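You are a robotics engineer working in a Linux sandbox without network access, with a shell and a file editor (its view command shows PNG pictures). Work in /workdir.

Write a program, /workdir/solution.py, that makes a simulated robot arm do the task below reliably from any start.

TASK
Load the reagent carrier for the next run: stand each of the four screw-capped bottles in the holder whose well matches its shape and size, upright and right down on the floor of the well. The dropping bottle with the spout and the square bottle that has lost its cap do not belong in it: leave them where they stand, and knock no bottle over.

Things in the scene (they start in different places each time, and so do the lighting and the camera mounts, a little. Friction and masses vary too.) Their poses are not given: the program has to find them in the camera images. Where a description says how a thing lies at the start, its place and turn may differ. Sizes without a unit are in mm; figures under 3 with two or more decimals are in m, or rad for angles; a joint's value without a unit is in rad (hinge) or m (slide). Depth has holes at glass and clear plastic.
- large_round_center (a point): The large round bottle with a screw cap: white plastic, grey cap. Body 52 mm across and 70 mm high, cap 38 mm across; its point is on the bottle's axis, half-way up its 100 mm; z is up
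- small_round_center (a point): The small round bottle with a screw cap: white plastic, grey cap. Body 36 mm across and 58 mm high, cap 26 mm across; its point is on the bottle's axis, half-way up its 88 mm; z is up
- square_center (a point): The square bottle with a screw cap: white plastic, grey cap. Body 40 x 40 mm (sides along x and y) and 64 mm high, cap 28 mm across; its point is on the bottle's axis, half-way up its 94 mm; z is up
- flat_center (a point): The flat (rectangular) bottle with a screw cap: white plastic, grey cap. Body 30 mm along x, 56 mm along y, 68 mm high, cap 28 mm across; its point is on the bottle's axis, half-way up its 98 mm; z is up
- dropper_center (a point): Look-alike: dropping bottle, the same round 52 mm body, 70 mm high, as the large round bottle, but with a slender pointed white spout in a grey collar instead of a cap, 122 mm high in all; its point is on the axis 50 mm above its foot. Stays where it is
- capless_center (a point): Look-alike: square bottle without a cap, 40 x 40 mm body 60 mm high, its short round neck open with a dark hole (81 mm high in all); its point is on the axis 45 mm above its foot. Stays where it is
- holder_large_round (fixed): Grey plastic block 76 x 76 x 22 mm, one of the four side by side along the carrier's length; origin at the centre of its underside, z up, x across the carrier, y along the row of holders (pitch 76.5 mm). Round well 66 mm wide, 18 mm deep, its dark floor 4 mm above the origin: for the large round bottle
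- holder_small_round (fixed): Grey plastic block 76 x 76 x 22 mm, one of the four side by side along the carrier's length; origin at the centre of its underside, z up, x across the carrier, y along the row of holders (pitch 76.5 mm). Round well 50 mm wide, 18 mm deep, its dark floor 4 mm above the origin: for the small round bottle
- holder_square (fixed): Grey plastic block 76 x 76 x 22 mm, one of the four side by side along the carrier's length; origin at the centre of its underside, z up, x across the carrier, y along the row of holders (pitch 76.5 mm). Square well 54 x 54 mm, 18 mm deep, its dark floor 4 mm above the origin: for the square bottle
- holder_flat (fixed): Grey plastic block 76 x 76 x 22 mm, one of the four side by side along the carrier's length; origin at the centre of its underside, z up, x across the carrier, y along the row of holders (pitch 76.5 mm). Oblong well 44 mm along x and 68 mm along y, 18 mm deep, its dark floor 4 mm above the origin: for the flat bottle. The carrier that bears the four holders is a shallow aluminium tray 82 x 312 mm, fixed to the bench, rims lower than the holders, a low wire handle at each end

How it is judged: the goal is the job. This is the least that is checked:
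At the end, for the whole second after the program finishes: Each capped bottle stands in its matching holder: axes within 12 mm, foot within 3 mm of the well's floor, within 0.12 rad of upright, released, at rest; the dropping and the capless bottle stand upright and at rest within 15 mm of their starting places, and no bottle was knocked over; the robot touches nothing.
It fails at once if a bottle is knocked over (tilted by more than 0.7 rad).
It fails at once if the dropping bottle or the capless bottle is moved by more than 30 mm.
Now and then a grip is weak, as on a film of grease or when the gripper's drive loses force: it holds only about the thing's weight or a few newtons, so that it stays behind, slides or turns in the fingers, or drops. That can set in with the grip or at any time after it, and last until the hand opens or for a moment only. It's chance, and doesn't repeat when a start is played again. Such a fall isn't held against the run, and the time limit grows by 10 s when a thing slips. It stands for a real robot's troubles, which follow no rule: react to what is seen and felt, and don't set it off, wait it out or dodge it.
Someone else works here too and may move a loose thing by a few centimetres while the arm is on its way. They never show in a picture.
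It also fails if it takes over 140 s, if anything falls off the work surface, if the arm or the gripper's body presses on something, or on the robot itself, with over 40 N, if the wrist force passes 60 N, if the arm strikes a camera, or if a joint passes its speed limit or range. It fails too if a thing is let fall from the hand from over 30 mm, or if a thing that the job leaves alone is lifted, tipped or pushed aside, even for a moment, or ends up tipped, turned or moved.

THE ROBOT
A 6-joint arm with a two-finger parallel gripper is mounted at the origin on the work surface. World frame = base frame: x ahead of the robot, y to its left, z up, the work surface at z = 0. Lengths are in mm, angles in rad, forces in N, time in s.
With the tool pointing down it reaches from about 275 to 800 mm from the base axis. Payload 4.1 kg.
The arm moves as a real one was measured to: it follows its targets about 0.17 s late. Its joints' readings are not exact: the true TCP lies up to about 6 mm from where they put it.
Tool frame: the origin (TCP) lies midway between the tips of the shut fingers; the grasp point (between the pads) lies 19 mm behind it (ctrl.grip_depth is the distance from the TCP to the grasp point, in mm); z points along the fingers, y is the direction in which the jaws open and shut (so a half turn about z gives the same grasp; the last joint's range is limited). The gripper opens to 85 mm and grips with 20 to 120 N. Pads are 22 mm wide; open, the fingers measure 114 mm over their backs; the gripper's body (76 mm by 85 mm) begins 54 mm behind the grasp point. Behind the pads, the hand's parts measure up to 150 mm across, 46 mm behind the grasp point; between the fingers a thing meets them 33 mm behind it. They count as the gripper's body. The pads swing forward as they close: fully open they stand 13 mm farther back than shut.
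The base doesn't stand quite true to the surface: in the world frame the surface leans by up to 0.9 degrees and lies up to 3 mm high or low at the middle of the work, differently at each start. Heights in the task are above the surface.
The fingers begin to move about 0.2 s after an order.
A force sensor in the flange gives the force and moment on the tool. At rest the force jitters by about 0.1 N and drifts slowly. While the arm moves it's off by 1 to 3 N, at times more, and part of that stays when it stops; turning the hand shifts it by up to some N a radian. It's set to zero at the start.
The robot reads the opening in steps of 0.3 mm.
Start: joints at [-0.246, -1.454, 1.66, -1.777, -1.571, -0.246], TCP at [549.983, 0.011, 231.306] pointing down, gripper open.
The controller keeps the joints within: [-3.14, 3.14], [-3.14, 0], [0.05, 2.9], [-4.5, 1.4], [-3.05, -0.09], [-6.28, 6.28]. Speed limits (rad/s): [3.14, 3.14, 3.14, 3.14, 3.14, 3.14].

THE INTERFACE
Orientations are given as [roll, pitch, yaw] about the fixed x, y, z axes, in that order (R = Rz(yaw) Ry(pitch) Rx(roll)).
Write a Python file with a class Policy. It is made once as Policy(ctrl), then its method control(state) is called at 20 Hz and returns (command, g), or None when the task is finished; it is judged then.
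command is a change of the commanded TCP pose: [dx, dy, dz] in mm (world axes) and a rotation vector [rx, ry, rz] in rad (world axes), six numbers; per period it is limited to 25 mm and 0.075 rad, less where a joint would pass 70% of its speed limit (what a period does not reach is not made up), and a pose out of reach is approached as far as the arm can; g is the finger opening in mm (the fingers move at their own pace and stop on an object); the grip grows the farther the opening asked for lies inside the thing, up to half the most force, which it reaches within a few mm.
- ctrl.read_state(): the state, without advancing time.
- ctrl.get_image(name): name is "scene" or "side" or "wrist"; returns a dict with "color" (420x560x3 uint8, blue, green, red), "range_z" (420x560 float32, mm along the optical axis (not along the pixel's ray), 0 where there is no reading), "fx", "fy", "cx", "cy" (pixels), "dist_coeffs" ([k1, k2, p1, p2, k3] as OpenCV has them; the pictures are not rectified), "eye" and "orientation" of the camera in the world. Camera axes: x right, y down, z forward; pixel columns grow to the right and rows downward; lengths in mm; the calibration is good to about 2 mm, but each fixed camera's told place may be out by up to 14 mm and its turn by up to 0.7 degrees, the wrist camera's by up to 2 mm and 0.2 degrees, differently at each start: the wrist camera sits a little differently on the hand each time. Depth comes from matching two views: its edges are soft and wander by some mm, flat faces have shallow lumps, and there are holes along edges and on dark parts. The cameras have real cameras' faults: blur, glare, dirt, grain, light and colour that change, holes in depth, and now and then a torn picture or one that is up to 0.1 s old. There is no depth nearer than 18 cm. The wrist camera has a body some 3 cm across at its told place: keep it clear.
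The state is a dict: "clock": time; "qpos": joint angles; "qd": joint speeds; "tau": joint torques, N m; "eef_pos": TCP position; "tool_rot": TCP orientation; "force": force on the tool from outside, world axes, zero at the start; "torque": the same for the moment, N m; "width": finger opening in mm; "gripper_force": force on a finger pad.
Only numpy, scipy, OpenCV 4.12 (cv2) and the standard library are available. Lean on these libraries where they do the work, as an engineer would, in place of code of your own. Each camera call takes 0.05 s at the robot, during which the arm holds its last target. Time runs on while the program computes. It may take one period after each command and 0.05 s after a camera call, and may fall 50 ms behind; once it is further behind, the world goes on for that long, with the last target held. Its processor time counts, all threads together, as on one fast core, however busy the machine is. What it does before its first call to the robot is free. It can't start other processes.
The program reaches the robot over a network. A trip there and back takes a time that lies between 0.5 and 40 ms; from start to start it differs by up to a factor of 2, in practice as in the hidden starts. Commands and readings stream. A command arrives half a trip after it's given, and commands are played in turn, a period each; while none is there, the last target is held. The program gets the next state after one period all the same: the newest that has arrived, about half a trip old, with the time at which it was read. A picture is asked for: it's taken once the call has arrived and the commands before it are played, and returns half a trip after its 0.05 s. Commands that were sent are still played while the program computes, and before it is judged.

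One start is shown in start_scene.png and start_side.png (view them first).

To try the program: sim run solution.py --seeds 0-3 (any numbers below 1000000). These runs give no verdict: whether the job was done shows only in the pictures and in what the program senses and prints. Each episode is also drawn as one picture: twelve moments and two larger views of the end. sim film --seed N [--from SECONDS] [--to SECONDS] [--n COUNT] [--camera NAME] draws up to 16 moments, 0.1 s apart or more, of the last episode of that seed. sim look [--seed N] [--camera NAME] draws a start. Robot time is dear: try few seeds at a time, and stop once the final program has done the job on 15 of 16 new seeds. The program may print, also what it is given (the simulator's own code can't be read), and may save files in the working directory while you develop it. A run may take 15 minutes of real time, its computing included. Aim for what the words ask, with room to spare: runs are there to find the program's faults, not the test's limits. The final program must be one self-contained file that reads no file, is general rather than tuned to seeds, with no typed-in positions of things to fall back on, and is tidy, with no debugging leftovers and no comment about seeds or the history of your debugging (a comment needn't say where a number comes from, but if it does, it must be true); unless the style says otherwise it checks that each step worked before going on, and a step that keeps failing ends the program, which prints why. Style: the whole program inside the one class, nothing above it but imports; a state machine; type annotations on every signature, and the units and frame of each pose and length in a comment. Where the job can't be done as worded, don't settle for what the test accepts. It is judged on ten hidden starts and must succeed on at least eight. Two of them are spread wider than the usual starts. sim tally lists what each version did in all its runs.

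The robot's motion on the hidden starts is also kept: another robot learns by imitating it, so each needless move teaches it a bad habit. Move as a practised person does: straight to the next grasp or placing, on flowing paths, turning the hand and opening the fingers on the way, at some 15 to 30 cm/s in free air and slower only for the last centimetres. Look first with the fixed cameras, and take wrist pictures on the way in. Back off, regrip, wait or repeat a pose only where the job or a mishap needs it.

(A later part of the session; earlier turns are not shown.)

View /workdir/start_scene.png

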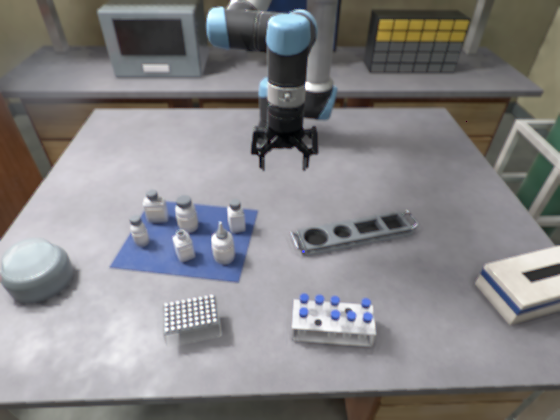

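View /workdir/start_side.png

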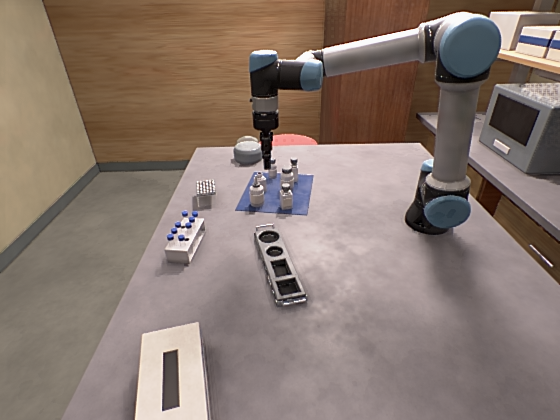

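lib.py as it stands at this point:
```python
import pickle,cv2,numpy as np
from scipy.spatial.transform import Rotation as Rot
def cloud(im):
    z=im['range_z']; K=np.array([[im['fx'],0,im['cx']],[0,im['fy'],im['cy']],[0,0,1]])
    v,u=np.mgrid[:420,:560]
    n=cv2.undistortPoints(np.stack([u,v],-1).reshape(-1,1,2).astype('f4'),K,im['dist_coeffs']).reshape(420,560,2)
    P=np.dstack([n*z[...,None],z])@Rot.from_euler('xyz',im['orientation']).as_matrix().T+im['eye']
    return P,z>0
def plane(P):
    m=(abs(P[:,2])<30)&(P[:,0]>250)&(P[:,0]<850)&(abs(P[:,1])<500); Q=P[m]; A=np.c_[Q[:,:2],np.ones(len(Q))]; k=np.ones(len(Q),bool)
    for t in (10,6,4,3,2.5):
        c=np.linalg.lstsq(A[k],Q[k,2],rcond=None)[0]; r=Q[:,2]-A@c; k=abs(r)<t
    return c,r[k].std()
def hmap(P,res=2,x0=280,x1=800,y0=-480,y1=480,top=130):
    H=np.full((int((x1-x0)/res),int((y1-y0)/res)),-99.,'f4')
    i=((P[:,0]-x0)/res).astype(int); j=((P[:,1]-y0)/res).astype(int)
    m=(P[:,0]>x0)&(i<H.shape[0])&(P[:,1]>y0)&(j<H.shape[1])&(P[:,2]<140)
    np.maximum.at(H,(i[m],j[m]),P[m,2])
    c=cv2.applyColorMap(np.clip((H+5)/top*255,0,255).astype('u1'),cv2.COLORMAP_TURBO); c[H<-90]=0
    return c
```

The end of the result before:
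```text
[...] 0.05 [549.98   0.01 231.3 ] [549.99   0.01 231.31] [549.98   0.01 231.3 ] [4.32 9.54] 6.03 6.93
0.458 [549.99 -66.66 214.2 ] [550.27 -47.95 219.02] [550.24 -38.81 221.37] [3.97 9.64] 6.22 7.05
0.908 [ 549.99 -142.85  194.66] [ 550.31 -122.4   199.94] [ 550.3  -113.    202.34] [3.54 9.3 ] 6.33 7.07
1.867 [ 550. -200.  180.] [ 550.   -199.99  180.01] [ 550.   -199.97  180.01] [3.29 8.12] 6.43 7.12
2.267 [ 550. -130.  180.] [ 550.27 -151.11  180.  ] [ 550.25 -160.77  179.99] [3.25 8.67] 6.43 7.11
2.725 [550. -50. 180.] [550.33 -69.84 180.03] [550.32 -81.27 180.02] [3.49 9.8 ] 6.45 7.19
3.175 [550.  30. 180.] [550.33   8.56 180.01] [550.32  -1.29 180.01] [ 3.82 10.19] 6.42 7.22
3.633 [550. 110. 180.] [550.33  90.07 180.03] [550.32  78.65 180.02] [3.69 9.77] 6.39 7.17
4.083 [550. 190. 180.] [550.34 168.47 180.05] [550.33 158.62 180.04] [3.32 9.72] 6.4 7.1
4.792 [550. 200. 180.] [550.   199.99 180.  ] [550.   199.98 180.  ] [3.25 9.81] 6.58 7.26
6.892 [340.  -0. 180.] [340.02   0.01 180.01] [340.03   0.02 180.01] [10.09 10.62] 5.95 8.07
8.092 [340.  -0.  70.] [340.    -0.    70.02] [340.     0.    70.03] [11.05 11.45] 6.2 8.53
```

```bash
cd /workdir; cat > solution.py <<'E'
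import itertools
from dataclasses import dataclass, field
from typing import Any, Callable, Optional

import cv2
import numpy as np
from scipy import ndimage
from scipy.optimize import least_squares, linear_sum_assignment
from scipy.spatial.transform import Rotation


class Policy:
    """Stands the four capped bottles in their wells, carrying each by its cap.

    States: survey -> (approach -> grip -> carry -> release) for each bottle -> withdraw -> done.
    Every state is a method that moves the commanded pose by one period and names the next state.

    Lengths are in mm, angles in rad, forces in N, times in s. A "pose" is [x, y, z, yaw] in the
    world frame; the hand always points down. A "height" is measured from the bench.
    """

    # Bottle kinds; the first four are also the kinds of well.
    NAMES = ("large round", "small round", "square", "flat", "dropping", "capless")
    # Body outline per kind: half size along x, along y, corner radius (mm, bottle frame).
    BODY = np.array([[26, 26, 26], [18, 18, 18], [20, 20, 4], [15, 28, 4], [26, 26, 26], [20, 20, 4]], float)
    BODY_TOP = np.array([70, 58, 64, 68, 70, 60], float)  # mm above the foot
    CAP_TOP = np.array([100, 88, 94, 98, 88, 81], float)  # mm above the foot (cap, collar or neck)
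    TOP = np.array([100, 88, 94, 98, 122, 81], float)  # mm above the foot, spout included
    CAP_RADIUS = np.array([19, 13, 14, 14, 14, 11], float)  # mm
    SWEEP = np.array([26, 18, 27, 31, 26, 27], float)  # mm, radius of the circle round the body
    SYMMETRY = (0.0, 0.0, np.pi / 2, np.pi, 0.0, np.pi / 2)  # rad of yaw; 0 for a round body

    # Well outline per kind: half size across, along the carrier, corner radius (mm, carrier frame).
    WELL = np.array([[33, 33, 33], [25, 25, 25], [27, 27, 0], [22, 34, 0]], float)
    PITCH = 76.5  # mm between wells
    HOLDER_TOP = 25.0  # mm, height
    WELL_FLOOR = 7.0  # mm, height

    REACH = (285.0, 790.0)  # mm from the base axis
    CELL = 4.0  # mm, cell of the top-down maps
    MAP_ORIGIN = np.array([0.0, -800.0])  # mm, world xy of cell (0, 0)
    MAP_SHAPE = (230, 400)  # cells along world x, y

    @dataclass
    class View:
        """One depth picture as points."""

        points: np.ndarray  # rows of [world x, world y, height], mm
        bench: np.ndarray  # world z of the bench (mm) = bench @ [x, y, 1]
        eye: np.ndarray  # mm, world position of the camera
        turn: np.ndarray  # rotation matrix, camera frame to world frame

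    @dataclass
    class Sighting:
        """A bottle-like heap of points in one view."""

        points: np.ndarray  # rows of [world x, world y, height], mm
        poses: np.ndarray  # per kind, best [world x, world y, height of the foot, yaw], mm and rad
        misfit: np.ndarray  # per kind, from 0 (perfect) to 1

    # ------------------------------------------------------------------ depth pictures

    def _view(self, camera: str) -> "Policy.View":
        """Takes a picture and returns its points near the bench, without the soft depth edges."""
        image = self.ctrl.get_image(camera)
        depth = image["range_z"]
        step = 2 if camera == "wrist" else 1
        if camera not in self.rays:
            rows, cols = np.mgrid[:depth.shape[0]:step, :depth.shape[1]:step]
            matrix = np.array([[image["fx"], 0, image["cx"]], [0, image["fy"], image["cy"]], [0, 0, 1]])
            pixels = np.stack([cols, rows], -1).reshape(-1, 1, 2).astype(np.float32)
            flat = cv2.undistortPoints(pixels, matrix, np.asarray(image["dist_coeffs"])).reshape(-1, 2)
            self.rays[camera] = np.c_[flat, np.ones(len(flat), np.float32)]
        kernel = np.ones((3, 3), np.uint8)
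        spread = cv2.dilate(depth, kernel) - cv2.erode(np.where(depth > 0, depth, np.float32(1e5)), kernel)
        valid = ((depth > 0) & (depth < 1700) & (spread < 0.045 * depth))[::step, ::step].ravel()
        turn, eye = Rotation.from_euler("xyz", image["orientation"]).as_matrix(), np.asarray(image["eye"])
        points = (self.rays[camera][valid] * depth[::step, ::step].ravel()[valid, None]) @ turn.T + eye
        reach = np.hypot(points[:, 0], points[:, 1])
        points = points[(points[:, 0] > 0) & (reach > 200) & (reach < 900) & (np.abs(points[:, 1]) < 790)
                        & (np.abs(points[:, 2] - 70) < 120)]
        bench = self._fit_bench(points[::11])
        points[:, 2] -= points[:, :2] @ bench[:2] + bench[2]
        return self.View(points[points[:, 2] > 4], bench, eye, turn)

    @staticmethod
    def _fit_bench(points: np.ndarray) -> np.ndarray:
        """The plane under world points (mm), as coefficients of [x, y, 1]."""
        basis = np.c_[points[:, :2], np.ones(len(points))]
        plane = np.array([0.0, 0.0, np.percentile(points[:, 2], 35) if len(points) else 0.0])
        for band in (12.0, 7.0, 4.0, 3.0, 2.5):
            near = np.abs(points[:, 2] - basis @ plane) < band
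            if near.sum() > 50:
                plane = np.linalg.lstsq(basis[near], points[near, 2], rcond=None)[0]
        return plane

    def _cells(self, xy: np.ndarray) -> tuple[np.ndarray, np.ndarray]:
        """Map indices of world positions (mm)."""
        index = np.clip(np.rint((xy - self.MAP_ORIGIN) / self.CELL), 0, np.array(self.MAP_SHAPE) - 1).astype(int)
        return index[..., 0], index[..., 1]

    def _raster(self, points: np.ndarray) -> np.ndarray:
        """Top-down map that counts the points (world xy, mm) in each cell."""
        counts = np.zeros(self.MAP_SHAPE, np.float32)
        np.add.at(counts, self._cells(points[:, :2]), 1)
        return counts

    # ------------------------------------------------------------------ shape models

    @staticmethod
    def _local(points: np.ndarray, pose: np.ndarray) -> tuple[np.ndarray, np.ndarray, np.ndarray]:
        """Coordinates (mm) of points in the frame of a pose, or of each pose of a stack."""
        x, y, z, yaw = (pose[..., i, None] for i in range(4))
        dx, dy, cos, sin = points[:, 0] - x, points[:, 1] - y, np.cos(yaw), np.sin(yaw)
        return cos * dx + sin * dy, cos * dy - sin * dx, points[:, 2] - z

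    @staticmethod
    def _outline(x: np.ndarray, y: np.ndarray, shape: Any) -> np.ndarray:
        """Signed distance (mm) to a centred rectangle: shape is half sizes and corner radius (mm)."""
        a, b = np.abs(x) - (shape[0] - shape[2]), np.abs(y) - (shape[1] - shape[2])
        outside = np.sqrt(np.maximum(a, 0) ** 2 + np.maximum(b, 0) ** 2)
        return outside + np.minimum(np.maximum(a, b), 0) - shape[2]

    def _bottle_distance(self, kind: int, x: np.ndarray, y: np.ndarray, z: np.ndarray) -> np.ndarray:
        """Signed distance (mm) to a bottle's skin; bottle frame, origin at the centre of the foot."""
        wall = self._outline(x, y, self.BODY[kind].tolist()) + 0.8  # soft depth edges slim a bottle
        above = z - float(self.BODY_TOP[kind])
        body = np.maximum(np.maximum(wall, 0.8 * above + 0.6 * wall), above - 8)
        radius = np.sqrt(x * x + y * y) + 0.8
        cap = np.maximum(radius - float(self.CAP_RADIUS[kind]), z - float(self.CAP_TOP[kind]))
        if self.TOP[kind] > self.CAP_TOP[kind]:
            cap = np.minimum(cap, np.maximum(radius - 4.5, z - float(self.TOP[kind])))
        return np.minimum(body, cap)

    def _slot(self, y: np.ndarray) -> np.ndarray:
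        """Index of the holder at y (mm, carrier frame)."""
        return np.clip(np.floor(y / self.PITCH + 2), 0, 3).astype(int)

    def _carrier_distance(self, order: np.ndarray, x: np.ndarray, y: np.ndarray, z: np.ndarray) -> np.ndarray:
        """Signed distance (mm) to the carrier's skin; carrier frame, origin on the bench at its centre."""
        slot = self._slot(y)
        shape = np.moveaxis(self.WELL[order[slot]], -1, 0)
        well = np.maximum(self._outline(x, y - (slot - 1.5) * self.PITCH, shape), self.WELL_FLOOR - z)
        holders = np.maximum(self._outline(x, y, (38, 153, 0)), z - self.HOLDER_TOP)
        tray = np.maximum(self._outline(x, y, (41, 156, 0)), z - 12)
        return np.maximum(np.minimum(holders, tray), -well)

    @staticmethod
    def _misfit(distance: np.ndarray, scale: float) -> np.ndarray:
        """Mean of a bounded loss over the last axis; distance and scale in mm."""
        square = distance * distance
        return (square / (square + scale * scale)).mean(-1)

    @staticmethod
    def _thin(points: np.ndarray, count: int) -> np.ndarray:
        """At most count of the points, evenly picked."""
        return points[np.linspace(0, len(points) - 1, min(count, len(points))).astype(int)]

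    @staticmethod
    def _refine(distance: Callable[[np.ndarray], np.ndarray], guess: np.ndarray, unit: np.ndarray) -> np.ndarray:
        """Robust fit of parameters; unit is the change of each that weighs as much as a point 1 mm off."""
        def residuals(change: np.ndarray) -> np.ndarray:
            return np.r_[distance(guess + change * unit), change]

        fit = least_squares(residuals, np.zeros(len(guess)), loss="cauchy", f_scale=1.5, max_nfev=12,
                            ftol=1e-3, xtol=1e-3)
        return guess + fit.x * unit

    # ------------------------------------------------------------------ finding bottles

    def _sight_bottles(self, view: "Policy.View", scale: float) -> list["Policy.Sighting"]:
        """Finds the bottle-like heaps in a view and tries each kind on them; scale is the noise (mm)."""
        tall = view.points[(view.points[:, 2] > 34) & (view.points[:, 2] < 135)]
        density = cv2.GaussianBlur(self._raster(tall[tall[:, 2] > 60]), (0, 0), 3.0)
        peaks = (density == cv2.dilate(density, np.ones((15, 15), np.uint8))) & (density > 0.3)
        shifts = np.array(list(itertools.product((-1, 0, 1), repeat=3)))
        sightings = []
        for centre in np.argwhere(peaks) * self.CELL + self.MAP_ORIGIN:
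            if not self.REACH[0] < np.hypot(*centre) < self.REACH[1]:
                continue
            heap = tall[np.linalg.norm(tall[:, :2] - centre, axis=1) < 36]
            centre = np.median(heap[heap[:, 2] > np.percentile(heap[:, 2], 97) - 8, :2], axis=0)
            heap = tall[np.linalg.norm(tall[:, :2] - centre, axis=1) < 38]
            if len(heap) < 60:
                continue
            sample = self._thin(heap, 120).astype(np.float32)
            foot = self.WELL_FLOOR if self._over_carrier(centre) else 1.0
            poses, misfit = np.zeros((6, 4)), np.zeros(6)
            for kind, symmetry in enumerate(self.SYMMETRY):
                yaws = np.arange(0, symmetry, np.pi / 12) if symmetry else [0.0]
                trials = np.array([[*centre, foot, yaw] for yaw in yaws])
                for stride in (4.0, 2.0, 1.0, 0.0):
                    local = self._local(sample, trials.astype(np.float32))
                    scores = self._misfit(self._bottle_distance(kind, *local), scale + stride / 2)
                    poses[kind], misfit[kind] = trials[scores.argmin()], scores.min()
                    trials = poses[kind] + np.insert(shifts * [1, 1, 0.04], 2, 0, axis=1) * stride
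            sightings.append(self.Sighting(heap, poses, misfit))
        return sightings

    def _over_carrier(self, xy):
        return False

    # ------------------------------------------------------------------ finding the carrier

    def _search_carrier(self, view: "Policy.View") -> np.ndarray:
        """Rough [world x, world y, 0, yaw] (mm, rad) of the long low block in a view."""
        heights = view.points[:, 2]
        low = self._raster(view.points[(heights > 12) & (heights < 31)]) > 0
        tall = self._raster(view.points[heights > 40]) > 0
        evidence = low.astype(np.float32) - cv2.dilate(tall.astype(np.float32), np.ones((3, 3), np.uint8))
        offsets = np.mgrid[-46:47, -46:47].reshape(2, -1).T * self.CELL
        best, best_score = np.zeros(4), -np.inf
        for yaw in np.arange(-np.pi / 2, np.pi / 2, np.pi / 36):
            x, y, _ = self._local(np.c_[offsets, np.zeros(len(offsets))], np.array([0, 0, 0, yaw]))
            inside = (np.abs(x) < 42) & (np.abs(y) < 176)
            beside = (np.abs(x) < 62) & (np.abs(y) < 176) & ~inside
            kernel = (inside - 0.5 * beside).reshape(93, 93).astype(np.float32)
            _, score, _, (col, row) = cv2.minMaxLoc(cv2.filter2D(evidence, -1, kernel))
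            if score > best_score:
                best, best_score = np.r_[np.array([row, col]) * self.CELL + self.MAP_ORIGIN, 0, yaw], score
        return best

    def _carrier_points(self, view: "Policy.View", pose: np.ndarray) -> np.ndarray:
        """The view's points that may lie on a carrier at pose [world x, world y, height, yaw] (mm, rad)."""
        x, y, z = self._local(view.points, pose)
        return self._thin(view.points[(np.abs(x) < 55) & (np.abs(y) < 160) & (z < 31)], 1200)

    def _well_misfit(self, points: np.ndarray, pose: np.ndarray, scale: float) -> np.ndarray:
        """Summed misfit of the points of each holder (rows) to each kind of well (columns)."""
        local = self._local(points, pose)
        losses = [self._misfit(self._carrier_distance(np.full(4, kind), *local)[:, None], scale) for kind in range(4)]
        return np.array([np.bincount(self._slot(local[1]), loss, 4) for loss in losses]).T

    def _fit_carrier(self, points: np.ndarray, order: np.ndarray, guess: np.ndarray) -> np.ndarray:
        """Refines the carrier's [world x, world y, height, yaw] (mm, rad)."""
        return self._refine(lambda pose: self._carrier_distance(order, *self._local(points, pose)),
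                            guess, np.array([3, 3, 3, 0.02]))
E
cat > t1.py <<'E'
from lib import *
import time
from solution import Policy
np.set_printoptions(suppress=True,precision=2,linewidth=170)
from scipy.optimize import linear_sum_assignment as lsa
class C:
    def get_image(s,n): return s.d[n]
cs=np.full((900,1800,3),255,'u1')
for k in range(14):
    c=C(); c.d=pickle.load(open(f'data/g{k}.pkl','rb')); p=Policy(); p.ctrl=c; p.rays={}
    t=time.time(); v=p._view('scene'); t1=time.time(); S=p._sight_bottles(v,3); t2=time.time()
    M=np.array([s.misfit for s in S]); kinds,idx=lsa(M.T)
    p._view('wrist'); t3=time.time(); w=p._view('wrist'); t4=time.time(); W=p._sight_bottles(w,2); t5=time.time()
    print('seed',k,len(S),len(W),np.diff([t,t1,t2,t3,t4,t5]))
    for kd,i in zip(kinds,idx):
        s=S[i]; m=[x for x in W if np.linalg.norm(x.poses[kd,:2]-s.poses[kd,:2])<40]
        if k<3 or (m and m[0].misfit.argmin()!=kd) or s.misfit.argmin()!=kd: print(kd,len(s.points),s.misfit,s.poses[kd],'|',*((len(m[0].points),m[0].misfit,m[0].poses[kd]-s.poses[kd]) if m else ()))
    print(' extra',[(S[i].poses[0,:2],S[i].misfit.min().round(2)) for i in range(len(S)) if i not in idx])
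    t=time.time(); g=p._search_carrier(v); t1=time.time(); g0=g
    for it in range(2):
        pts=p._carrier_points(v,g); M=p._well_misfit(pts,g,3); o=lsa(M)[1]; g=p._fit_carrier(pts,o,g)
    t2=time.time()
    import itertools
    sc=sorted(M[range(4),q].sum() for q in itertools.permutations(range(4)))
    h=g
    for it in range(2): pts=p._carrier_points(w,h); h=p._fit_carrier(pts,o,h)
    M=p._well_misfit(pts,h,2)
    print(' carrier',g0,g,o,round(sc[1]-sc[0],1),h-g,M.argmin(1),p._misfit(p._carrier_distance(o,*p._local(pts,h)),2).round(2),np.diff([t,t1,t2]))
    if k<3:
        x,y,z=p._local(w.points,h); m=(abs(x)<55)&(abs(y)<200)&(z<45)
        for a,b,cc in zip(x[m],y[m],z[m]):
            if abs(b)<150: cv2.circle(cs,(int(250+a*4),int(k*300+280-cc*6)),1,(0,0,200),-1)
            if abs(a)<12: cv2.circle(cs,(int(1150+b*3),int(k*300+280-cc*6)),1,(0,0,200),-1)
        for hh in range(0,45,10): cv2.line(cs,(0,k*300+280-hh*6),(1800,k*300+280-hh*6),(150,150,150))
cv2.imwrite('o.png',cs)
E
OMP_NUM_THREADS=1 python3 t1.py
```

View /workdir/o.png

```text
seed 0 6 6 [0.03 0.01 0.01 0.   0.01]
0 443 [0.27 0.55 0.46 0.31 0.49 0.63] [537.07  14.43   1.    -0.2 ] | 438 [0.19 0.8  0.75 0.65 0.61 0.87] [ 2.98 -0.67  0.    0.12]
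1 203 [0.68 0.19 0.54 0.54 0.6  0.5 ] [443.51 256.17   1.    -0.28] | 313 [0.73 0.19 0.46 0.6  0.66 0.53] [ 5.39 -0.12  0.    0.04]
2 346 [0.53 0.43 0.29 0.36 0.43 0.46] [561.16 125.91   1.    -0.28] | 393 [0.57 0.66 0.15 0.51 0.62 0.62] [ 4.36 -0.53  0.    1.04]
3 380 [0.47 0.51 0.42 0.23 0.45 0.51] [554.53 250.36   1.     2.08] | 679 [0.53 0.72 0.59 0.18 0.63 0.75] [ 2.15  1.66  0.   -0.18]
4 334 [0.34 0.52 0.43 0.43 0.23 0.55] [431.67  49.17   1.     0.16] | 456 [0.39 0.61 0.58 0.51 0.18 0.69] [ 2.75 -1.5   0.   -0.16]
5 250 [0.57 0.39 0.35 0.36 0.54 0.31] [449.35 141.85   1.     0.77] | 333 [0.62 0.47 0.42 0.55 0.59 0.14] [ 4.24  0.45  0.   -0.36]
 extra []
 carrier [ 584.   -240.      0.      0.17] [ 584.31 -243.72    0.27    0.15] [0 2 1 3] 31.6 [ 6.87 -2.93 -0.16  0.  ] [0 2 1 3] 0.13 [0.1  0.01]
seed 1 6 4 [0.03 0.01 0.01 0.   0.01]
0 468 [0.36 0.55 0.47 0.38 0.5  0.62] [ 457.84 -269.53    1.     -0.12] | 664 [0.16 0.67 0.55 0.47 0.46 0.7 ] [-8.09  4.25  0.   -0.08]
1 221 [0.79 0.23 0.43 0.54 0.67 0.48] [ 439.81 -377.04    1.     -0.2 ] |
2 357 [0.55 0.43 0.26 0.36 0.49 0.42] [ 571.41 -264.11    1.      0.51] | 545 [0.7  0.54 0.33 0.55 0.65 0.56] [-5.61  2.    0.    0.  ]
3 335 [0.39 0.53 0.38 0.25 0.4  0.49] [ 443.57 -128.52    1.      2.24] | 126 [0.84 0.41 0.68 0.66 0.82 0.51] [ 2.88 27.89  0.    0.92]
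4 424 [0.31 0.48 0.4  0.4  0.18 0.54] [ 556.19 -134.45    1.     -0.12] | 541 [0.39 0.59 0.57 0.52 0.14 0.68] [-3.87  3.22  0.   -0.16]
5 276 [0.54 0.38 0.41 0.39 0.51 0.35] [ 543.65 -385.28    1.      1.59] |
 extra []
 carrier [556.   236.     0.    -0.09] [556.46 242.68  -0.4   -0.06] [1 0 3 2] 28.6 [-2.84  2.38  0.7  -0.  ] [1 0 3 2] 0.13 [0.1  0.01]
seed 2 6 6 [0.03 0.01 0.01 0.   0.01]
0 399 [0.29 0.51 0.4  0.46 0.33 0.55] [470.86 311.49   1.     0.04] | 688 [0.18 0.68 0.57 0.5  0.48 0.71] [  5.06 -10.21   0.    -0.28]
1 205 [0.58 0.25 0.32 0.43 0.5  0.44] [469.65  90.57   1.     0.24] | 193 [0.81 0.16 0.67 0.66 0.73 0.6 ] [  5.11 -10.31   0.    -0.32]
2 317 [0.49 0.4  0.26 0.36 0.42 0.32] [472.75 211.88   1.     0.77] | 399 [0.51 0.59 0.2  0.49 0.58 0.56] [  8.13 -11.56   0.     0.  ]
3 399 [0.45 0.51 0.42 0.27 0.48 0.54] [588.77  84.21   1.     0.54] | 295 [0.33 0.8  0.7  0.17 0.56 0.79] [  4.45 -11.66   0.     0.2 ]
4 424 [0.31 0.45 0.37 0.41 0.26 0.53] [604.12 200.64   1.    -0.04] | 667 [0.42 0.62 0.58 0.54 0.16 0.72] [  7.18 -11.46   0.    -0.04]
5 301 [0.55 0.39 0.27 0.34 0.53 0.15] [579.74 305.91   1.     0.28] | 459 [0.65 0.47 0.42 0.48 0.62 0.18] [  7.64 -10.61   0.    -0.04]
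 extra []
 carrier [ 548.   -184.      0.     -0.35] [ 551.65 -170.69    0.28   -0.32] [2 0 3 1] 8.9 [  6.61 -12.45  -0.22  -0.  ] [2 0 3 1] 0.14 [0.1  0.01]
seed 3 6 5 [0.03 0.01 0.01 0.   0.01]
2 280 [0.62 0.4  0.23 0.37 0.59 0.44] [ 437.45 -337.24    1.      0.93] | 243 [0.72 0.51 0.55 0.55 0.68 0.34] [-2.91 18.04  0.   -0.65]
 extra []
 carrier [484.   204.     0.    -0.35] [485.63 215.37  -0.39  -0.32] [2 3 1 0] 16.9 [ 6.16  7.33  0.61 -0.01] [2 3 1 0] 0.14 [0.1  0.01]
seed 4 6 6 [0.03 0.01 0.01 0.   0.01]
4 433 [0.35 0.41 0.34 0.36 0.24 0.45] [ 611.25 -284.25    1.     -0.12] | 442 [0.8  0.51 0.56 0.58 0.79 0.56] [-12.27  11.21   0.    -0.16]
 extra []
 carrier [468.   232.     0.    -0.26] [472.1  243.51   0.18  -0.23] [0 3 1 2] 5.1 [ 3.13  1.36 -0.02 -0.01] [0 3 1 2] 0.14 [0.1  0.01]
seed 5 6 4 [0.03 0.01 0.01 0.   0.01]
 extra []
 carrier [ 496.   -176.      0.     -0.26] [ 498.26 -161.79    0.09   -0.22] [3 2 1 0] 23.2 [ 8.81  0.07  0.2  -0.  ] [3 2 1 0] 0.13 [0.11 0.02]
seed 6 6 6 [0.03 0.02 0.01 0.   0.01]
0 553 [0.16 0.56 0.42 0.35 0.36 0.61] [ 578.65 -286.39    1.     -0.12] | 350 [0.83 0.58 0.65 0.62 0.82 0.61] [-1.8   4.93  0.   -0.16]
 extra []
 carrier [516.   184.     0.     0.26] [517.19 180.1    0.     0.22] [1 3 0 2] 19.1 [ 6.19 -9.03 -0.01  0.01] [1 3 0 2] 0.13 [0.1  0.01]
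seed 7 6 6 [0.03 0.01 0.01 0.   0.01]
3 229 [0.47 0.48 0.33 0.31 0.39 0.49] [458.98  89.89   1.     0.8 ] | 122 [0.81 0.5  0.68 0.69 0.8  0.58] [  7.82 -21.42   0.    -0.3 ]
 extra []
 carrier [ 576.   -224.      0.     -0.09] [ 575.9  -221.13    0.31   -0.09] [0 1 2 3] 34.3 [-12.97   2.02  -0.07   0.01] [0 1 2 3] 0.13 [0.11 0.01]
seed 8 6 6 [0.03 0.01 0.01 0.   0.01]
 extra []
 carrier [472.   184.     0.     0.26] [469.43 182.66  -0.     0.3 ] [0 2 3 1] 28.1 [11.45 -7.19  0.03 -0.01] [0 2 3 1] 0.13 [0.11 0.01]
seed 9 6 6 [0.03 0.01 0.01 0.   0.01]
 extra []
 carrier [ 564.   -172.      0.     -0.09] [ 563.95 -173.95    0.14   -0.11] [0 1 3 2] 27.4 [-6.72 -1.15  0.02 -0.01] [0 1 3 2] 0.13 [0.1  0.01]
seed 10 6 6 [0.03 0.01 0.01 0.   0.01]
5 278 [0.54 0.39 0.4  0.46 0.52 0.23] [580.46 350.97   1.     0.54] | 212 [0.87 0.67 0.74 0.68 0.87 0.72] [-14.59 -21.82   0.     0.49]
 extra []
 carrier [ 568.   -144.      0.      0.26] [ 567.39 -144.53    0.74    0.23] [3 1 0 2] 20.1 [ -3.21 -11.49  -0.52   0.  ] [3 1 0 2] 0.13 [0.11 0.01]
seed 11 6 6 [0.03 0.02 0.01 0.   0.01]
0 520 [0.18 0.55 0.45 0.39 0.35 0.59] [585.99 282.85   1.    -0.08] | 722 [0.44 0.64 0.53 0.43 0.54 0.69] [8.17 2.38 0.   0.16]
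2 304 [0.38 0.44 0.33 0.36 0.35 0.51] [602.09 175.4    1.     1.03] | 604 [0.5  0.73 0.59 0.16 0.61 0.72] [10.26 12.62  0.   -1.05]
3 296 [0.58 0.42 0.34 0.34 0.55 0.49] [463.31  70.36   1.     2.76] | 271 [0.65 0.55 0.28 0.43 0.65 0.55] [17.9  27.34  0.    0.14]
 extra []
 carrier [ 472.   -232.      0.     -0.26] [ 473.58 -219.92    0.24   -0.25] [3 0 2 1] 19.7 [ 7.71 11.5  -0.24 -0.01] [3 0 2 1] 0.15 [0.1  0.01]
seed 12 6 6 [0.03 0.01 0.01 0.   0.01]
4 344 [0.28 0.48 0.35 0.39 0.22 0.49] [ 441.48 -126.41    1.      0.12] | 270 [0.77 0.56 0.55 0.52 0.74 0.57] [13.71  6.97  0.   -0.24]
 extra []
 carrier [496.   244.     0.    -0.35] [492.05 240.17   1.19  -0.34] [0 1 2 3] 20.5 [ 9.51 -4.77 -1.03 -0.01] [0 1 2 3] 0.12 [0.11 0.01]
seed 13 6 6 [0.03 0.01 0.01 0.   0.01]
2 323 [0.48 0.38 0.2  0.35 0.47 0.35] [ 567.09 -295.17    1.      0.8 ] | 319 [0.87 0.48 0.67 0.49 0.87 0.57] [-4.99 10.02  0.   -0.26]
 extra []
 carrier [516.   192.     0.    -0.26] [511.49 180.46   0.27  -0.27] [0 1 2 3] 15.0 [ 1.82 -2.05 -0.21 -0.01] [0 1 2 3] 0.13 [0.11 0.02]
```

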